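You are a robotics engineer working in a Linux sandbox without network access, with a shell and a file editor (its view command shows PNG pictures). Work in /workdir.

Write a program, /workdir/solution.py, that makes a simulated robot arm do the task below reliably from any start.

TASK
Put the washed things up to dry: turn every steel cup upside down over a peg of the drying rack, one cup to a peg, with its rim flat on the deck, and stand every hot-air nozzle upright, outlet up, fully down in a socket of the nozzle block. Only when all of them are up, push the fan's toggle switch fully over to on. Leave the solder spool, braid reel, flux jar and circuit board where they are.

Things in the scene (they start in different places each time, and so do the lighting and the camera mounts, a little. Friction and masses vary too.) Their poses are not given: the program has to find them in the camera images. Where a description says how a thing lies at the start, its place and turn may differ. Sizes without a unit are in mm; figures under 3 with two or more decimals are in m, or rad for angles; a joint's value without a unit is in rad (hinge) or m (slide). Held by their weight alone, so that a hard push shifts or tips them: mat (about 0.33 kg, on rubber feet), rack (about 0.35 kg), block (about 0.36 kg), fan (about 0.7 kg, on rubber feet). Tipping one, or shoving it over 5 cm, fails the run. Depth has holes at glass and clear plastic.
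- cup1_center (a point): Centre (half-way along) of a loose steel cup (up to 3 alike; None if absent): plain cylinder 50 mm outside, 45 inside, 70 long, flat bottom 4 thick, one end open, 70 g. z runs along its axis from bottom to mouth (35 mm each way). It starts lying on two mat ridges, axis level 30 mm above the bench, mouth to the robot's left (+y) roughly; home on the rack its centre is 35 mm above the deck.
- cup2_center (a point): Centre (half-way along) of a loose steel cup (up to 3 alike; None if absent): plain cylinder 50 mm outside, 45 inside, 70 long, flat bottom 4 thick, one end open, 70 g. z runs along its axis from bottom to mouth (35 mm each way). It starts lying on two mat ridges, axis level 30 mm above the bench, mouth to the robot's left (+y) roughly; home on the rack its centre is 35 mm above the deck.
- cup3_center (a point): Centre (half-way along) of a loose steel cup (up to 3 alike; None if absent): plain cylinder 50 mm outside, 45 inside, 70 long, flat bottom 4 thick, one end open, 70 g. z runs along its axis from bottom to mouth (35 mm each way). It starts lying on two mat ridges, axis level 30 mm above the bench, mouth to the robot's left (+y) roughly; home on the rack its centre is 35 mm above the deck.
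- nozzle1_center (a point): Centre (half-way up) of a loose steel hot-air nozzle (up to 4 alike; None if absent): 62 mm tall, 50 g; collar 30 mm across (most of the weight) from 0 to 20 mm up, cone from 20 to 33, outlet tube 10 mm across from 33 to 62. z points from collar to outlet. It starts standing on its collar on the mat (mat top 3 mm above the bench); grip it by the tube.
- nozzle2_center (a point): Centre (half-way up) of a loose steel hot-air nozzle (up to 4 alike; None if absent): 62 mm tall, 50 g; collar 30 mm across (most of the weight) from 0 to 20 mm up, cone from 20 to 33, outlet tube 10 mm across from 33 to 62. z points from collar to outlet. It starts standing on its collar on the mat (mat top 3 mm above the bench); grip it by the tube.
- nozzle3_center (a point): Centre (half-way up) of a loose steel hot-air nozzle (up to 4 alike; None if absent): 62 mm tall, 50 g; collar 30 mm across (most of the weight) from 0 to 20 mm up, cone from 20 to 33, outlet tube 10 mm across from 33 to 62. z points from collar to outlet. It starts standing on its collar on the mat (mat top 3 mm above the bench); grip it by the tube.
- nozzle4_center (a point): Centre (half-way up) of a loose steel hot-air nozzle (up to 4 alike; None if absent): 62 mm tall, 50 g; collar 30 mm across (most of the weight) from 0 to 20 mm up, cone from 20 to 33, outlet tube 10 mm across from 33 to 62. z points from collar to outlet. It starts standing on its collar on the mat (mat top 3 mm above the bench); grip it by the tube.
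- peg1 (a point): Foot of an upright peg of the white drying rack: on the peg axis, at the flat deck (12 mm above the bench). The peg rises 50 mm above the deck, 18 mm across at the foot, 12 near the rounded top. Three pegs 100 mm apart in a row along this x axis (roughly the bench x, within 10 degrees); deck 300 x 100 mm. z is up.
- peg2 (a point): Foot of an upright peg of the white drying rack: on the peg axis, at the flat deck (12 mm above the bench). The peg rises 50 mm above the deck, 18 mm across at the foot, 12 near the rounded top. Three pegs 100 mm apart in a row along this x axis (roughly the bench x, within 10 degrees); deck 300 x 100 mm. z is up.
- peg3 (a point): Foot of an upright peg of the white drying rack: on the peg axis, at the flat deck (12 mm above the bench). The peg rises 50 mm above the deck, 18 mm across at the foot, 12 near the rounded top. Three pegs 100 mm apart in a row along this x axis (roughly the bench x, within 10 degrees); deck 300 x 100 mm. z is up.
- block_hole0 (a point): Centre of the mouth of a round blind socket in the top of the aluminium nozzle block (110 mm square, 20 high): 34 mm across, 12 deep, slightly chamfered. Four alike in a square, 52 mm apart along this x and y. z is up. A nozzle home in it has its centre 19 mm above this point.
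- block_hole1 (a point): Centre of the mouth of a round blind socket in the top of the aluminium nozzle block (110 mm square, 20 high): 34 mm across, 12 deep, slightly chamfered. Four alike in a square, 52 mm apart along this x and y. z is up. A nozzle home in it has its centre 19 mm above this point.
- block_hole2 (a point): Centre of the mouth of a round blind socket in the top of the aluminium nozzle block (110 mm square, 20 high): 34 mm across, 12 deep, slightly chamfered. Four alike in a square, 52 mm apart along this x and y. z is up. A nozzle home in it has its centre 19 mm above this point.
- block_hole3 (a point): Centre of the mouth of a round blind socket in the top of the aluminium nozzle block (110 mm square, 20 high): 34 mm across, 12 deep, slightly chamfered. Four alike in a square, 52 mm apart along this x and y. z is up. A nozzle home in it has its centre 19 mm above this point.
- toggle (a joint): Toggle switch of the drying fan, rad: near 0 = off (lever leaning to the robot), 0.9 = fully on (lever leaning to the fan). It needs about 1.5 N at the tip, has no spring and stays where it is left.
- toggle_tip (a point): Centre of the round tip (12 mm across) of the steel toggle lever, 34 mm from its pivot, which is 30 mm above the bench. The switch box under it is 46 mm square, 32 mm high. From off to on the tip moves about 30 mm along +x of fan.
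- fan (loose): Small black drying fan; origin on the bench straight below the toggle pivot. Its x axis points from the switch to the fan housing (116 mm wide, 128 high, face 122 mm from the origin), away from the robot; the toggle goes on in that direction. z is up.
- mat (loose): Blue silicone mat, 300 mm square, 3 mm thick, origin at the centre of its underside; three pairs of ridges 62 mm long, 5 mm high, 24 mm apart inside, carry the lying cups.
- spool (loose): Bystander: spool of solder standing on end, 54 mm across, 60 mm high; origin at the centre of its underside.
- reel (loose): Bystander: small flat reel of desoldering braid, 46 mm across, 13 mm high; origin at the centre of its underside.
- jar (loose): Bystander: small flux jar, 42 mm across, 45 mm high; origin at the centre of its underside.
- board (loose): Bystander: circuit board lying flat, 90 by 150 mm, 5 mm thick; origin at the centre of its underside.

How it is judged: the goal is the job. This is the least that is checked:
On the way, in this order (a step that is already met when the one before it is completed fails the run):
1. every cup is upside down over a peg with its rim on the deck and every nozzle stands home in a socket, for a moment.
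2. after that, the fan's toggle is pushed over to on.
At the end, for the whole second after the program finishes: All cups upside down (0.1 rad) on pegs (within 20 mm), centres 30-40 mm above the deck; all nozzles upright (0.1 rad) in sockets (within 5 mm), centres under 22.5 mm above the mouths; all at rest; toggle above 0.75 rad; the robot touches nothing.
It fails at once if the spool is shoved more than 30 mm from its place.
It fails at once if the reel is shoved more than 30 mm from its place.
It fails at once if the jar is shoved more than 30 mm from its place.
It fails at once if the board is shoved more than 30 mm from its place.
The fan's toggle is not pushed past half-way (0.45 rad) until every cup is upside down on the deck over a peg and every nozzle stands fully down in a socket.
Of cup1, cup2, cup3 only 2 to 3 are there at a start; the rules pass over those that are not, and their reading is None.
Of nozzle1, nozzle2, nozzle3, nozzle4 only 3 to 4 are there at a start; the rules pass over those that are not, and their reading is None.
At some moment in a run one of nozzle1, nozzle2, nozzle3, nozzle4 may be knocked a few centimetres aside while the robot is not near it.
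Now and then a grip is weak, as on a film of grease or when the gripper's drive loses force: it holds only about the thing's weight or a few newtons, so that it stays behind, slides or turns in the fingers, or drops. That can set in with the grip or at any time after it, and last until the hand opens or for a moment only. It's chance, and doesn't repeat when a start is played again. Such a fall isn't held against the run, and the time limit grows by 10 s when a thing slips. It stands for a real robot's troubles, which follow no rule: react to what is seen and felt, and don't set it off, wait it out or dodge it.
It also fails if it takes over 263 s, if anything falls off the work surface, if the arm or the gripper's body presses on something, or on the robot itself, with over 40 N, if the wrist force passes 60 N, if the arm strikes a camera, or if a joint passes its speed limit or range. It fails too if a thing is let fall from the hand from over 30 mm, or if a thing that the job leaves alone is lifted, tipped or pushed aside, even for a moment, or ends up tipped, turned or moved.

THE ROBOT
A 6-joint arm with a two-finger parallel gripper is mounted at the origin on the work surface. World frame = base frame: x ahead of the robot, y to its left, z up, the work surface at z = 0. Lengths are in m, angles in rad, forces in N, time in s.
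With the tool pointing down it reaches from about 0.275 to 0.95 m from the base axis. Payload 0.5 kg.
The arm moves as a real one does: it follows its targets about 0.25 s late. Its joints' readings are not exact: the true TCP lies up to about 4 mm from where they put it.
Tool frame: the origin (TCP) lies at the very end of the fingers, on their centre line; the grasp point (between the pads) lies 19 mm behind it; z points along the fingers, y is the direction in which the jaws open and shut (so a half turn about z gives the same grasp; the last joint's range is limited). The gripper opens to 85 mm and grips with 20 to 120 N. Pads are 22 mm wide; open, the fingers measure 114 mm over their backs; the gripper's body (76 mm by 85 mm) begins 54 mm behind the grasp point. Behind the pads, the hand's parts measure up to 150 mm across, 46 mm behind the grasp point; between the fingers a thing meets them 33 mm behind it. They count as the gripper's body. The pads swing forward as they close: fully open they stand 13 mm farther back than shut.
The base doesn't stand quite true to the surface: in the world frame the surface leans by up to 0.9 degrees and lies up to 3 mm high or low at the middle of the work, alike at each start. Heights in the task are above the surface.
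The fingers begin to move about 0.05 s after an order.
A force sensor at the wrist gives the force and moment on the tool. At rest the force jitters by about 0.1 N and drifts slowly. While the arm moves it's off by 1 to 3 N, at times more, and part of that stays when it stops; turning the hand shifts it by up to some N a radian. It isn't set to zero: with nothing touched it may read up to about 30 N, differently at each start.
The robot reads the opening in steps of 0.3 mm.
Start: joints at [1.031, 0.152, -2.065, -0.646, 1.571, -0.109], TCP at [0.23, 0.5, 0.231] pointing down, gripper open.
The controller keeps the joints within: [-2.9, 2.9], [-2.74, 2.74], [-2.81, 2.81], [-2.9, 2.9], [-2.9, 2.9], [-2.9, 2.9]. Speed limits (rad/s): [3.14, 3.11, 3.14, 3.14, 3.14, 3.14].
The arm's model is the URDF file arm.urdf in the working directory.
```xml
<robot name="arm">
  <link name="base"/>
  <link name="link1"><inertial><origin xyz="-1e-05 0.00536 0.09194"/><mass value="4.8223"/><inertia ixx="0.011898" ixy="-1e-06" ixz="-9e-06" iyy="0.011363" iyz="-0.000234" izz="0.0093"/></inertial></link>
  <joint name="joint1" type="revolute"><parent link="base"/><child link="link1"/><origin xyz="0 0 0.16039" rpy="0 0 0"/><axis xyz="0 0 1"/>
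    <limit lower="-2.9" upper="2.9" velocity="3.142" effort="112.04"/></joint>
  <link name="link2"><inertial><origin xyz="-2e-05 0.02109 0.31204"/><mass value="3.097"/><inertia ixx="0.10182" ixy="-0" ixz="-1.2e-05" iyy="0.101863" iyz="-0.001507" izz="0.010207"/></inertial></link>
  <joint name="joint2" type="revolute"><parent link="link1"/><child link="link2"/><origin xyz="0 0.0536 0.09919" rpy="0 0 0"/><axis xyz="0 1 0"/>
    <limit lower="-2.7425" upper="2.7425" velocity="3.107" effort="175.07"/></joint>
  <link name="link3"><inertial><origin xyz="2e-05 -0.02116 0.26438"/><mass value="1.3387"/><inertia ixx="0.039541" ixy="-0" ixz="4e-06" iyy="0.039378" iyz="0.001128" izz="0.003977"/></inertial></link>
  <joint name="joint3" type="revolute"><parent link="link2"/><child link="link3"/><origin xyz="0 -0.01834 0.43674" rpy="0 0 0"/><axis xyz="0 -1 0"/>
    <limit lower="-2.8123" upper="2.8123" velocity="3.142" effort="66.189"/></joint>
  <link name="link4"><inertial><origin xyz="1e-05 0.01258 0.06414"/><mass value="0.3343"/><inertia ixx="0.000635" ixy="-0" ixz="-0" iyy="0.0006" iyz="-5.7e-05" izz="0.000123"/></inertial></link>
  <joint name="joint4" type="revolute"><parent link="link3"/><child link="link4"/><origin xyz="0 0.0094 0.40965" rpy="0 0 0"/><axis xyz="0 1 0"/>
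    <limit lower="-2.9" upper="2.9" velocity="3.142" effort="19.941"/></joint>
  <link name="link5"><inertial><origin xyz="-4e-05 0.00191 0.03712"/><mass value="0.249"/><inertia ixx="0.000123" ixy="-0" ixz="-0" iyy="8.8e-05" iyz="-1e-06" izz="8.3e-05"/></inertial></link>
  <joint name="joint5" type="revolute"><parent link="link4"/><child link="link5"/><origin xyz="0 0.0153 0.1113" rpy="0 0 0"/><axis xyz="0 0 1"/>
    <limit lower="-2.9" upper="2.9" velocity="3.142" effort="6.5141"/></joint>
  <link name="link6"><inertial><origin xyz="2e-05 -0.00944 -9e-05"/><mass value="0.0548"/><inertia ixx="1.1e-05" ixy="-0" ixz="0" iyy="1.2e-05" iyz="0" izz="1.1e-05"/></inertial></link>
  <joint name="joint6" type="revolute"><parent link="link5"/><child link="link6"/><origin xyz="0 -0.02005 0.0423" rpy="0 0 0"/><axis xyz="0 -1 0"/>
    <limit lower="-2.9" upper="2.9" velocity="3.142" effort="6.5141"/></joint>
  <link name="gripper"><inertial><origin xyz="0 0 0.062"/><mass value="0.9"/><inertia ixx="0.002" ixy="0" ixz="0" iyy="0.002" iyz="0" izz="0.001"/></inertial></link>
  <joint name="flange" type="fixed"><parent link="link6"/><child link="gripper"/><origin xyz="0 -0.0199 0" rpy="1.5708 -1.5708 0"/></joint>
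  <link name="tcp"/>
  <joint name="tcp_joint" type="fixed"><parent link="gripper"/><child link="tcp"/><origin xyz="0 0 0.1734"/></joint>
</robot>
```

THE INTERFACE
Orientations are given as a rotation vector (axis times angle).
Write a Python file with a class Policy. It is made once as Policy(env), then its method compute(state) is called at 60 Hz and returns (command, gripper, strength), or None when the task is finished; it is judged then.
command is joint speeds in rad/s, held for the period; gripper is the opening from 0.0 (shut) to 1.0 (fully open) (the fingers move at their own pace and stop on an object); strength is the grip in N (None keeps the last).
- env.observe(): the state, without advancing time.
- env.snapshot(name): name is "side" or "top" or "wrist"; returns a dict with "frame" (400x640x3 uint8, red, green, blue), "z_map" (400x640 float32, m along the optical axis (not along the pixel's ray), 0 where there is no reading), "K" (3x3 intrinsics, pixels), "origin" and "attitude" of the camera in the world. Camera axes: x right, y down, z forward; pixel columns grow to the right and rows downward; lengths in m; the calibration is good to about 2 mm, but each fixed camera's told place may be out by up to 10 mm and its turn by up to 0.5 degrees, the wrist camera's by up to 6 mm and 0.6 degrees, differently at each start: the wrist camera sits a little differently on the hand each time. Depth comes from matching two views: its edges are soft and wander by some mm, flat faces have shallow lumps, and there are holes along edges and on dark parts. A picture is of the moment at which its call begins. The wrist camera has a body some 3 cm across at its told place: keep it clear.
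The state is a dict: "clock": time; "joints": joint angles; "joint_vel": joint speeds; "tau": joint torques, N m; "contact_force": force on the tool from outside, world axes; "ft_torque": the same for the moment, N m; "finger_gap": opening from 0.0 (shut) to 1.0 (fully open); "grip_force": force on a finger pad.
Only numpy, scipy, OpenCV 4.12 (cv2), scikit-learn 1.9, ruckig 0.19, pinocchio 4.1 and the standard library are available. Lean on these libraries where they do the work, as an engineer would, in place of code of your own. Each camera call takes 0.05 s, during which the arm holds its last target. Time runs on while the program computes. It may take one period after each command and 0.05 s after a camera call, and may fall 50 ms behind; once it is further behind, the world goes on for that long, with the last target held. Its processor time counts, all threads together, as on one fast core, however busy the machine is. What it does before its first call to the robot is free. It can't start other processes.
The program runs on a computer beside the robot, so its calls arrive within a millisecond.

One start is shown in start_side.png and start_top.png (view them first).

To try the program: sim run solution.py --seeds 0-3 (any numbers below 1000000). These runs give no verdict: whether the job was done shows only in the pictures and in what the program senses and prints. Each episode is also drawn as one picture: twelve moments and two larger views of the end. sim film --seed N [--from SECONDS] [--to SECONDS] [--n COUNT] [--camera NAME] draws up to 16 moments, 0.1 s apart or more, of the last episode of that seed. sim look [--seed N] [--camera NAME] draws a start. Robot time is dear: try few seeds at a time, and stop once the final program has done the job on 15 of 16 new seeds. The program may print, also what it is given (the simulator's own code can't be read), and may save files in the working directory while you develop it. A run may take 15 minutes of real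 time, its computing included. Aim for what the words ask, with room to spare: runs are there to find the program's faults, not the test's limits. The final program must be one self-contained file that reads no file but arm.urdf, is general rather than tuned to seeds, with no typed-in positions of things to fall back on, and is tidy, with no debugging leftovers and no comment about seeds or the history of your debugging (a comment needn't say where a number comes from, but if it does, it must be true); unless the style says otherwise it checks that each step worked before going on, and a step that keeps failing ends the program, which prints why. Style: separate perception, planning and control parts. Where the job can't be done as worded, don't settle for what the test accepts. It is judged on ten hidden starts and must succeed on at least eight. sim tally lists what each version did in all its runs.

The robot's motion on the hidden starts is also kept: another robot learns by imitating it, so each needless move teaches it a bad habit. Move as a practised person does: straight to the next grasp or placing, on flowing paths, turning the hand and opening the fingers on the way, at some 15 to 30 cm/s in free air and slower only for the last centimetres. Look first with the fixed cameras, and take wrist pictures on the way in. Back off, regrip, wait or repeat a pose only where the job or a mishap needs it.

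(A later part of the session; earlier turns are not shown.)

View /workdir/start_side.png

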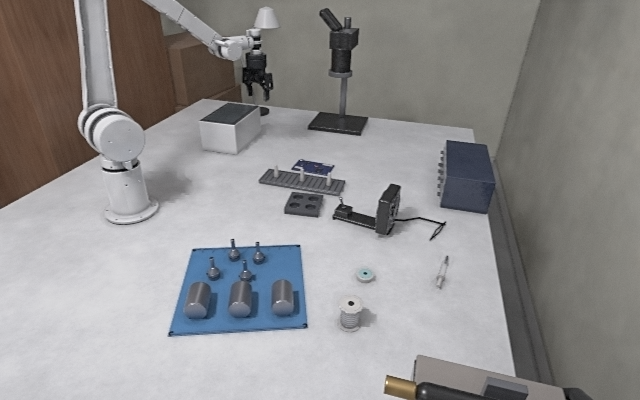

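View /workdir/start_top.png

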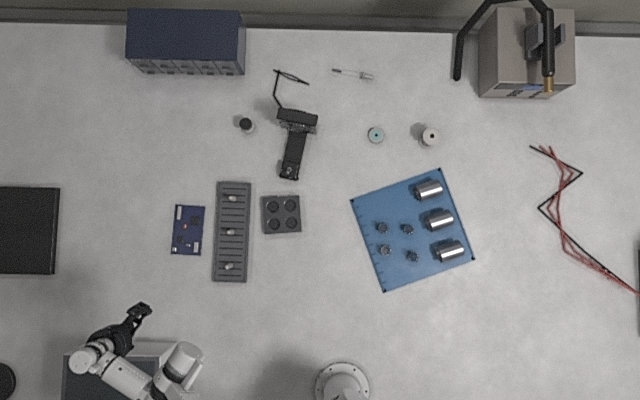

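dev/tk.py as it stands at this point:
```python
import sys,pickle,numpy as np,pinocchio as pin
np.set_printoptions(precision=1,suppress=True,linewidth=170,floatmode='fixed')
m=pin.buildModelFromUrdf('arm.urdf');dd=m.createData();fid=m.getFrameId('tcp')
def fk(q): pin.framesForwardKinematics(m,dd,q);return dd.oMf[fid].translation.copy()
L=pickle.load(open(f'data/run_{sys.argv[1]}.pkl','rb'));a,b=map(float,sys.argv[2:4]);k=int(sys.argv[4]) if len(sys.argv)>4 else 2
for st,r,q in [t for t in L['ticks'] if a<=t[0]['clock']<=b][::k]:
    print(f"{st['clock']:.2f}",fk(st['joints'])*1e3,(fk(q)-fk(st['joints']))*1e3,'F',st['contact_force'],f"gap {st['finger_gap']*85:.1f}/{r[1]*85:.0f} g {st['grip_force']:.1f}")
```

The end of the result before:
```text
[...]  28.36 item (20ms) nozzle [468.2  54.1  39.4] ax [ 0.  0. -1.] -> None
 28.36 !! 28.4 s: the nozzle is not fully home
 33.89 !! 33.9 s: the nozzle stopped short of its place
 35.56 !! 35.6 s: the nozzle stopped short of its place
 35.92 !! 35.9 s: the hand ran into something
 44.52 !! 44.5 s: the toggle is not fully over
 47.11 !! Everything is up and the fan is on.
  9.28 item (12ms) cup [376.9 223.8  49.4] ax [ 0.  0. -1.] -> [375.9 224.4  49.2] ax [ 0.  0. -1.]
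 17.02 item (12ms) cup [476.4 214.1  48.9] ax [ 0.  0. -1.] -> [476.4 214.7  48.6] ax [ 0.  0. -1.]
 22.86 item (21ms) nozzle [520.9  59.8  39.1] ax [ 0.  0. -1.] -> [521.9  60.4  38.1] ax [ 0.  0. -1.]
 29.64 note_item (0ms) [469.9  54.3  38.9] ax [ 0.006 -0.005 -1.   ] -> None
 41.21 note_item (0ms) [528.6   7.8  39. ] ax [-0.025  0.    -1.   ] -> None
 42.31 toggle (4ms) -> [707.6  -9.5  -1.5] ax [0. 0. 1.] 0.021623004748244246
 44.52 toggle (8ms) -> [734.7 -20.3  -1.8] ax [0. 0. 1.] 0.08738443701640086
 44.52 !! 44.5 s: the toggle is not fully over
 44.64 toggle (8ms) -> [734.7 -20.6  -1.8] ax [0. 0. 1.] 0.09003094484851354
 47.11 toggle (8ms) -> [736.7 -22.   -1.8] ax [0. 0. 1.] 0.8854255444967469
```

```bash
cd /workdir; awk '$1>27 && $1<46' data/run_5125_718.txt; python dev/tk.py 5125_718 32.8 36.6 4;  python dev/tk.py 5125_718 42.2 44 4; awk '$1>37 && $1<47' data/run_5154_611.txt; python dev/tk.py 5154_611 39.9 41.3 4
```

```text
 27.69 shot 23 top
 27.69 review (51ms) -> False
 27.81 grip (13ms) -> q [-0.67  0.47 -2.41 -1.31  1.57 -0.15] hold [0. 0. 7.] ax [ 0. -0.  1.]
 27.81 route (4ms) 0.023058806015179796 0.035 -> len 0.385 top 0.108
 28.36 shot 24 wrist
 28.36 block (26ms) -> [497.   31.6   0.2] ax [ 0.007 -0.002  1.   ]
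 28.36 item (20ms) nozzle [468.2  54.1  39.4] ax [ 0.  0. -1.] -> None
 28.36 !! 28.4 s: the nozzle is not fully home
 28.73 route (0ms) 0.0 0.0 -> len 0.042 top 0.137
 29.49 shot 25 wrist
 29.64 note_item (0ms) [469.9  54.3  38.9] ax [ 0.006 -0.005 -1.   ] -> None
 29.64 is_home (0ms) [469.9  54.3  38.9] ax [ 0.006 -0.005 -1.   ] -> False
 29.64 is_home (0ms) [469.9  54.3  38.9] ax [ 0.006 -0.005 -1.   ] -> True
 29.64 is_home (0ms) [469.9  54.3  38.9] ax [ 0.006 -0.005 -1.   ] -> False
 29.64 grip (20ms) -> q [-0.67  0.47 -2.41 -1.31  1.57 -0.41] hold [0. 0. 7.] ax [ 0. -0.  1.]
 29.64 route (0ms) 0.0 0.035 -> len 0.252 top 0.134
 30.38 shot 26 wrist
 30.38 item (24ms) nozzle [ 394.1 -237.1   33.6] ax [ 0.  0. -1.] -> [ 392.8 -238.6   33.6] ax [ 0.  0. -1.]
 30.81 shot 27 wrist
 30.81 item (24ms) nozzle [ 392.8 -238.6   33.6] ax [ 0.  0. -1.] -> [ 392.1 -238.1   33.5] ax [ 0.  0. -1.]
 30.81 note_item (0ms) [ 392.1 -238.1   33.5] ax [ 0.  0. -1.] -> None
 31.59 route (4ms) 0.02 0.035 -> len 0.361 top 0.110
 32.01 shot 28 wrist
 32.01 held (24ms) [-1.3 -1.5  8.6] ax [-0.003 -0.002  1.   ] -> [-1.3 -0.1  8.5] ax [-0.003 -0.002  1.   ]
 33.06 shot 29 wrist
 33.06 held (24ms) [-1.3 -0.1  8.5] ax [-0.003 -0.002  1.   ] -> [-1.4 -0.   8.6] ax [-0.003 -0.002  1.   ]
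 33.06 block (28ms) -> [497.3  30.5  -0.1] ax [ 0.011 -0.     1.   ]
 33.89 stop_dead (0ms) -> None
 33.89 !! 33.9 s: the nozzle stopped short of its place
 34.66 route (0ms) 0.0 0.035 -> len 0.038 top 0.085
 34.71 shot 30 wrist
 34.71 held (16ms) [-1.4 -0.   8.6] ax [-0.003 -0.002  1.   ] -> [-1.4 -0.1  8.5] ax [-0.003 -0.002  1.   ]
 34.71 block (28ms) -> [499.2  30.5   0.1] ax [ 0.011 -0.001  1.   ]
 35.56 stop_dead (0ms) -> None
 35.56 !! 35.6 s: the nozzle stopped short of its place
 35.92 stop_dead (0ms) -> None
 35.92 !! 35.9 s: the hand ran into something
 37.27 shot 31 top
 37.27 review (60ms) -> False
 37.27 route (4ms) 0.032002013724026196 0.0 -> len 0.417 top 0.217
 39.56 shot 32 top
 39.56 review (41ms) -> True
 39.56 route (0ms) 0.0 0.0 -> len 0.248 top 0.200
 41.06 shot 33 wrist
 41.21 note_item (0ms) [528.6   7.8  39. ] ax [-0.025  0.    -1.   ] -> None
 41.21 is_home (0ms) [528.6   7.8  39. ] ax [-0.025  0.    -1.   ] -> False
 41.21 is_home (0ms) [528.6   7.8  39. ] ax [-0.025  0.    -1.   ] -> True
 41.21 route (0ms) 0.0 0.02 -> len 0.289 top 0.146
 42.31 shot 34 wrist
 42.31 toggle (4ms) -> [707.6  -9.5  -1.5] ax [0. 0. 1.] 0.021623004748244246
 44.52 shot 35 wrist
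 44.52 toggle (8ms) -> [734.7 -20.3  -1.8] ax [0. 0. 1.] 0.08738443701640086
 44.52 !! 44.5 s: the toggle is not fully over
 44.59 route (0ms) 0.0 0.02 -> len 0.098 top 0.098
 44.64 shot 36 wrist
 44.64 toggle (8ms) -> [734.7 -20.6  -1.8] ax [0. 0. 1.] 0.09003094484851354
32.81 [469.7 -96.1 108.6] [33.7 61.1 -0.2] F [ 0.2 11.1  2.7] gap 8.7/0 g 26.3
32.88 [478.7 -80.6 110.2] [32.6 59.9 -4.1] F [ 0.3 10.6  4.0] gap 8.7/0 g 26.3
32.94 [487.5 -64.9 110.7] [30.2 55.7 -8.1] F [ 0.3 10.9  3.7] gap 8.7/0 g 26.3
33.01 [496.0 -49.6 110.2] [ 26.9  49.9 -13.3] F [ 0.8 10.9  3.3] gap 8.7/0 g 26.3
33.12 [509.1 -25.4 106.7] [ 17.4  32.0 -20.1] F [-0.3 11.6  2.9] gap 8.7/0 g 26.3
33.19 [514.4 -14.0 102.4] [ 13.9  21.9 -24.2] F [ 0.8 12.2  2.6] gap 8.7/0 g 26.3
33.26 [518.8  -5.7  97.7] [ 10.0  13.8 -25.4] F [-0.2 11.7  2.9] gap 8.7/0 g 26.3
33.33 [522.5  -0.2  91.9] [  6.5   8.4 -24.0] F [-0.1 11.3  2.5] gap 8.7/0 g 26.3
33.39 [525.1   3.3  85.1] [  4.0   5.1 -20.6] F [ 0.8 10.5  1.8] gap 8.7/0 g 26.3
33.46 [526.5   5.3  78.4] [  2.6   3.1 -16.8] F [ 0.0 10.8  1.9] gap 8.7/0 g 26.3
33.52 [527.4   6.4  72.8] [  1.5   1.8 -13.6] F [ 0.8 10.7  1.3] gap 8.7/0 g 26.3
33.59 [528.1   7.1  68.5] [  0.3   0.7 -11.4] F [ 0.2 10.8  2.2] gap 8.7/0 g 26.3
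33.66 [528.6   7.4  65.2] [ -0.7   0.0 -10.0] F [ 0.8 10.7  1.7] gap 8.7/0 g 26.3
33.73 [528.9   7.5  62.5] [-1.4 -0.3 -9.4] F [ 0.7 11.2  2.0] gap 8.7/0 g 26.3
33.79 [529.3   7.5  60.4] [-2.1 -0.4 -9.2] F [ 0.2 10.8  2.7] gap 8.7/0 g 26.3
33.86 [529.7   7.4  58.5] [-2.7 -0.4 -9.3] F [ 0.3 10.8  3.1] gap 8.7/0 g 26.3
33.92 [531.0   7.3  57.8] [-0.8  0.1  0.2] F [-2.3 11.9 15.9] gap 8.7/0 g 27.6
33.99 [532.5   7.1  57.7] [-2.5  0.2  0.3] F [-3.0 12.0 22.9] gap 8.7/0 g 28.6
34.06 [533.1   7.1  57.9] [-3.6  0.4  0.9] F [ 0.6 11.7 13.6] gap 8.7/0 g 27.6
34.12 [533.3   7.0  58.0] [-4.1  0.4  4.7] F [ 0.5 11.6 13.1] gap 8.7/0 g 27.5
34.19 [533.2   7.1  58.0] [-4.1  0.4 11.3] F [ 1.7 12.0 11.3] gap 8.7/0 g 27.4
34.26 [532.2   7.1  58.2] [-3.1  0.4 18.1] F [ 0.8 11.1  4.6] gap 8.7/0 g 26.6
34.33 [530.8   7.3  59.7] [-1.5  0.2 21.9] F [ 0.0 10.3  1.6] gap 8.7/0 g 26.3
34.39 [530.5   7.3  64.4] [-0.9  0.1 19.9] F [ 0.1 10.7  2.2] gap 8.7/0 g 26.4
34.46 [530.6   7.3  70.8] [-0.8  0.1 14.3] F [ 0.2 10.4  2.0] gap 8.7/0 g 26.3
34.52 [530.6   7.3  76.7] [-0.8  0.1  8.3] F [ 0.0 11.2  2.9] gap 8.7/0 g 26.3
34.59 [530.5   7.3  80.9] [-0.6  0.1  4.1] F [ 0.6 10.5  2.6] gap 8.7/0 g 26.3
34.66 [530.2   7.3  83.1] [-0.2  0.0  2.0] F [ 0.3 11.1  2.4] gap 8.7/0 g 26.3
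34.77 [529.4   7.4  83.9] [ 0.7 -0.0 -0.6] F [ 0.2 11.0  2.1] gap 8.7/0 g 26.3
34.84 [529.2   7.4  83.9] [ 2.2 -0.1 -5.5] F [ 0.3 10.9  1.9] gap 8.7/0 g 26.4
34.91 [529.4   7.4  84.0] [  2.5  -0.1 -10.7] F [ 0.3 11.0  2.0] gap 8.7/0 g 26.4
34.98 [530.2   7.3  84.3] [  1.4  -0.0 -15.4] F [ 0.0 10.7  2.5] gap 8.7/0 g 26.3
35.04 [531.9   7.1  83.2] [ -0.5   0.2 -18.0] F [ 0.8 11.0  2.8] gap 8.7/0 g 26.3
35.11 [532.6   7.1  79.4] [ -2.0   0.3 -17.2] F [ 0.8 10.8  2.8] gap 8.7/0 g 26.3
35.17 [532.3   7.1  74.2] [ -2.4   0.3 -14.5] F [-0.3 10.7  2.8] gap 8.7/0 g 26.3
35.24 [532.1   7.1  69.7] [ -2.6   0.3 -12.0] F [-0.1 11.3  2.3] gap 8.7/0 g 26.4
35.31 [532.2   7.1  66.2] [ -2.9   0.3 -10.5] F [ 0.4 10.6  2.5] gap 8.7/0 g 26.4
35.38 [532.5   7.1  63.7] [ -3.3   0.3 -10.0] F [ 0.2 10.7  2.2] gap 8.7/0 g 26.4
35.44 [532.8   7.1  61.6] [-3.7  0.3 -9.9] F [ 0.5 10.8  2.5] gap 8.7/0 g 26.4
35.51 [532.9   7.0  59.7] [ -4.0   0.4 -10.0] F [ 0.3 11.3  2.9] gap 8.7/0 g 26.3
35.58 [533.1   7.0  58.0] [-0.4  0.0  0.1] F [-2.0 11.6 16.9] gap 8.7/0 g 27.7
35.64 [534.7   6.9  57.9] [-2.0  0.2  0.2] F [-3.5 11.4 25.4] gap 8.7/0 g 28.4
35.71 [535.1   6.8  58.0] [-2.8  0.3  0.4] F [-3.2 11.2 24.7] gap 8.7/0 g 28.4
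35.77 [535.0   6.8  58.0] [-3.2  0.4  2.5] F [-3.1 11.3 24.7] gap 8.7/0 g 28.4
35.84 [535.0   6.9  58.0] [-3.3  0.4  8.0] F [-1.5 11.4 19.9] gap 8.7/0 g 28.0
35.91 [534.3   6.9  58.1] [-2.7  0.3 15.0] F [ 2.0 11.0 10.0] gap 8.7/0 g 27.2
35.98 [532.8   7.1  58.5] [-1.8  0.3 14.4] F [ 0.6 10.0  1.2] gap 8.7/0 g 26.3
36.04 [531.7   7.2  61.0] [-0.6  0.1 10.7] F [ 0.5 10.5  1.2] gap 8.7/0 g 26.3
36.11 [532.2   7.1  65.6] [-1.0  0.2  3.6] F [ 0.9 10.8  2.6] gap 8.7/0 g 26.3
36.17 [532.8   7.1  69.5] [-1.8  0.3 -3.0] F [ 0.4 11.4  2.5] gap 8.7/0 g 26.3
36.24 [533.1   7.0  71.0] [-2.4  0.3 -6.7] F [ 0.3 11.0  2.6] gap 8.7/0 g 26.3
36.31 [533.0   7.0  70.9] [-2.4  0.3 -7.9] F [ 0.6 11.2  2.3] gap 8.7/0 g 26.3
36.38 [532.7   7.1  70.4] [-2.1  0.3 -7.8] F [ 0.8 11.2  2.2] gap 8.7/0 g 26.3
36.44 [532.6   7.1  69.1] [-1.9  0.3 -6.5] F [ 0.7 10.7  2.2] gap 8.7/0 g 26.3
36.51 [532.0   7.1  66.9] [-1.1  0.2 -4.3] F [ 0.9 10.8  1.7] gap 8.7/0 g 26.3
36.58 [531.5   7.2  65.1] [-0.3  0.1 -2.5] F [ 0.4 10.9  2.0] gap 8.7/32 g 26.3
42.21 [622.6  33.2 112.8] [ 35.4 -24.5 -27.1] F [ 0.9 11.3  2.4] gap 0.0/0 g 0.0
42.27 [635.0  25.1 106.7] [ 24.0 -17.0 -32.1] F [ 1.6 10.2  2.6] gap 0.0/0 g 0.0
42.39 [649.7  14.7  93.6] [ 11.3  -7.6 -30.3] F [0.5 9.9 3.7] gap 0.0/0 g 0.0
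42.46 [654.5  11.4  85.3] [ 10.9  -5.6 -28.0] F [ 1.2 10.2  2.7] gap 0.0/0 g 0.0
42.52 [657.3   9.3  77.5] [ 14.2  -5.1 -23.7] F [ 0.6 10.8  2.8] gap 0.0/0 g 0.0
42.59 [659.9   8.0  70.3] [ 16.8  -5.4 -17.2] F [ 0.2 10.5  1.8] gap 0.0/0 g 0.0
42.66 [663.5   6.7  64.1] [ 16.8  -5.5 -10.9] F [ 0.0 10.6  3.1] gap 0.0/0 g 0.0
42.73 [668.1   5.4  59.5] [15.1 -5.3 -6.4] F [-0.2 11.4  2.5] gap 0.0/0 g 0.0
42.79 [673.1   3.9  57.0] [12.6 -4.8 -3.9] F [-0.1 11.6  2.7] gap 0.0/0 g 0.0
42.86 [678.0   2.4  56.2] [10.2 -4.3 -3.0] F [ 0.6 11.1  3.0] gap 0.0/0 g 0.0
42.92 [681.4   1.4  55.8] [ 9.3 -4.3 -2.6] F [-3.9 12.2  6.5] gap 0.0/0 g 2.1
42.99 [684.3   0.5  55.6] [ 8.9 -4.3 -2.5] F [-3.2 12.1  6.7] gap 0.0/0 g 1.9
43.06 [687.0  -0.6  55.4] [ 8.6 -4.2 -2.3] F [-3.2 12.7  6.4] gap 0.0/0 g 1.9
43.12 [689.6  -1.7  55.1] [ 8.6 -4.1 -1.9] F [-3.3 12.5  6.5] gap 0.0/0 g 1.9
43.19 [692.0  -2.7  54.7] [ 8.6 -4.0 -1.6] F [-3.3 12.3  6.7] gap 0.0/0 g 1.9
43.26 [694.4  -3.8  54.4] [ 8.6 -3.9 -1.3] F [-3.7 12.5  6.8] gap 0.0/0 g 1.9
43.33 [696.9  -4.8  54.2] [ 8.3 -3.7 -1.1] F [-3.4 12.2  6.3] gap 0.0/0 g 1.9
43.39 [699.4  -5.8  54.2] [ 7.4 -3.5 -1.0] F [-3.5 12.2  6.3] gap 0.0/0 g 2.0
43.46 [701.7  -6.8  54.1] [ 6.0 -3.2 -0.9] F [-3.4 11.8  5.9] gap 0.0/0 g 1.8
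43.52 [703.9  -7.7  54.0] [ 4.1 -2.5 -0.8] F [-2.9 12.2  6.5] gap 0.0/0 g 1.9
43.59 [705.7  -8.5  53.9] [ 2.4 -1.5 -0.8] F [-3.0 12.6  6.8] gap 0.0/0 g 1.9
43.66 [707.0  -9.2  53.9] [ 0.7 -0.5 -0.8] F [-3.2 12.6  6.6] gap 0.0/0 g 1.9
43.73 [707.7  -9.6  53.9] [-0.6  0.3 -0.7] F [-3.3 12.7  6.6] gap 0.0/0 g 1.9
43.79 [708.0  -9.7  53.9] [-1.2  0.6 -0.6] F [-3.0 12.3  6.3] gap 0.0/0 g 1.8
43.86 [708.0  -9.7  53.9] [-2.0  0.9  1.4] F [-2.8 12.2  6.0] gap 0.0/0 g 1.7
43.92 [708.0  -9.7  53.8] [-4.6  1.9  8.4] F [-2.8 12.3  6.0] gap 0.0/0 g 1.7
43.99 [708.0  -9.7  53.8] [-8.6  3.5 19.4] F [-2.4 12.0  5.6] gap 0.0/0 g 1.5
 37.67 shot 32 wrist
 37.67 item (24ms) nozzle [ 517.5 -216.3   31.9] ax [ 0.  0. -1.] -> [ 517.6 -220.6   31.1] ax [ 0.  0. -1.]
 37.89 shot 33 wrist
 37.89 item (19ms) nozzle [ 517.6 -220.6   31.1] ax [ 0.  0. -1.] -> [ 517.4 -220.7   31.4] ax [ 0.  0. -1.]
 37.89 note_item (0ms) [ 517.4 -220.7   31.4] ax [ 0.  0. -1.] -> None
 38.66 route (4ms) 0.02 0.035 -> len 0.289 top 0.107
 39.09 shot 34 wrist
 39.09 held (24ms) [-0.6 -0.9  8.6] ax [-0.003 -0.002  1.   ] -> [-0.7 -0.5  8.3] ax [-0.003 -0.002  1.   ]
 39.84 shot 35 wrist
 39.84 held (20ms) [-0.7 -0.5  8.3] ax [-0.003 -0.002  1.   ] -> [-0.6 -0.6  8.4] ax [-0.003 -0.002  1.   ]
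 39.84 block (32ms) -> [528.8   6.1  -0.5] ax [ 0.013 -0.014  1.   ]
 40.71 stop_dead (0ms) -> None
 40.71 !! 40.7 s: the nozzle stopped short of its place
 41.06 stop_dead (0ms) -> None
 41.06 !! 41.1 s: the hand ran into something
 42.41 shot 36 top
 42.41 review (64ms) -> False
 42.41 route (4ms) 0.031382374723430584 0.0 -> len 0.434 top 0.217
 44.77 shot 37 top
 44.77 review (52ms) -> True
 44.77 route (0ms) 0.0 0.0 -> len 0.257 top 0.200
 46.29 shot 38 wrist
 46.44 note_item (0ms) [558.5 -18.1  35.9] ax [-0.025  0.023 -0.999] -> None
 46.44 is_home (0ms) [558.5 -18.1  35.9] ax [-0.025  0.023 -0.999] -> False
 46.44 is_home (0ms) [558.5 -18.1  35.9] ax [-0.025  0.023 -0.999] -> True
 46.44 grip (21ms) -> q [-0.62  0.47 -2.4  -1.3   1.57 -0.62] hold [0. 0. 7.] ax [0. 0. 1.]
 46.44 route (3ms) 0.0 0.035 -> len 0.333 top 0.145
39.91 [550.6 -56.9 106.1] [  6.8  35.9 -20.8] F [1.2 8.8 4.6] gap 8.7/0 g 25.7
39.98 [552.6 -44.1 103.0] [  5.0  24.8 -25.7] F [1.3 8.4 3.5] gap 8.7/0 g 25.7
40.04 [554.6 -34.8  98.5] [  3.4  15.8 -26.5] F [2.0 8.5 4.9] gap 8.7/0 g 25.7
40.11 [556.2 -28.5  92.1] [  1.7   9.7 -24.6] F [2.6 7.2 4.7] gap 8.7/0 g 25.7
40.17 [556.9 -24.5  84.7] [  0.7   5.7 -20.8] F [2.1 8.4 4.3] gap 8.7/0 g 25.7
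40.24 [557.2 -22.2  77.8] [  0.1   3.5 -16.9] F [1.3 8.2 4.4] gap 8.7/0 g 25.7
40.31 [557.5 -20.9  72.3] [ -0.5   2.2 -13.8] F [2.6 8.4 3.7] gap 8.7/0 g 25.7
40.38 [557.9 -20.3  68.3] [ -1.2   1.1 -11.9] F [1.9 8.0 3.7] gap 8.7/0 g 25.7
40.44 [558.4 -19.9  65.1] [ -2.1   0.4 -10.7] F [1.8 7.8 4.1] gap 8.7/0 g 25.7
40.51 [558.9 -19.8  62.6] [ -2.8   0.1 -10.2] F [1.9 7.9 4.2] gap 8.7/0 g 25.7
40.58 [559.2 -19.9  60.5] [ -3.3   0.0 -10.1] F [1.8 8.3 4.2] gap 8.7/0 g 25.7
40.64 [559.6 -19.9  58.6] [ -3.7   0.0 -10.2] F [1.9 8.2 4.6] gap 8.7/0 g 25.7
40.71 [559.8 -19.9  56.8] [0.0 0.0 0.0] F [-0.5  8.2 12.4] gap 8.7/0 g 26.5
40.77 [561.5 -20.2  56.6] [-1.7  0.3  0.2] F [-2.5  8.1 24.2] gap 8.7/0 g 27.5
40.84 [562.2 -20.4  56.7] [-2.9  0.6  0.3] F [-2.7  8.4 26.3] gap 8.7/0 g 27.8
40.91 [562.2 -20.3  56.7] [-3.2  0.6  2.4] F [-2.7  8.2 26.5] gap 8.7/0 g 27.9
40.98 [562.1 -20.3  56.7] [-3.4  0.7  7.9] F [-1.8  8.1 22.5] gap 8.7/0 g 27.5
41.04 [561.5 -20.3  56.8] [-2.8  0.6 14.9] F [ 2.6  7.5 11.8] gap 8.7/0 g 26.5
41.11 [560.1 -20.0  57.2] [-2.0  0.6 14.4] F [1.8 8.0 4.1] gap 8.7/0 g 25.8
41.17 [559.0 -19.9  59.6] [-0.9  0.5 10.8] F [1.3 7.7 3.1] gap 8.7/0 g 25.7
41.24 [559.4 -19.9  64.2] [-1.3  0.5  3.9] F [2.0 7.4 4.3] gap 8.7/0 g 25.7
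```

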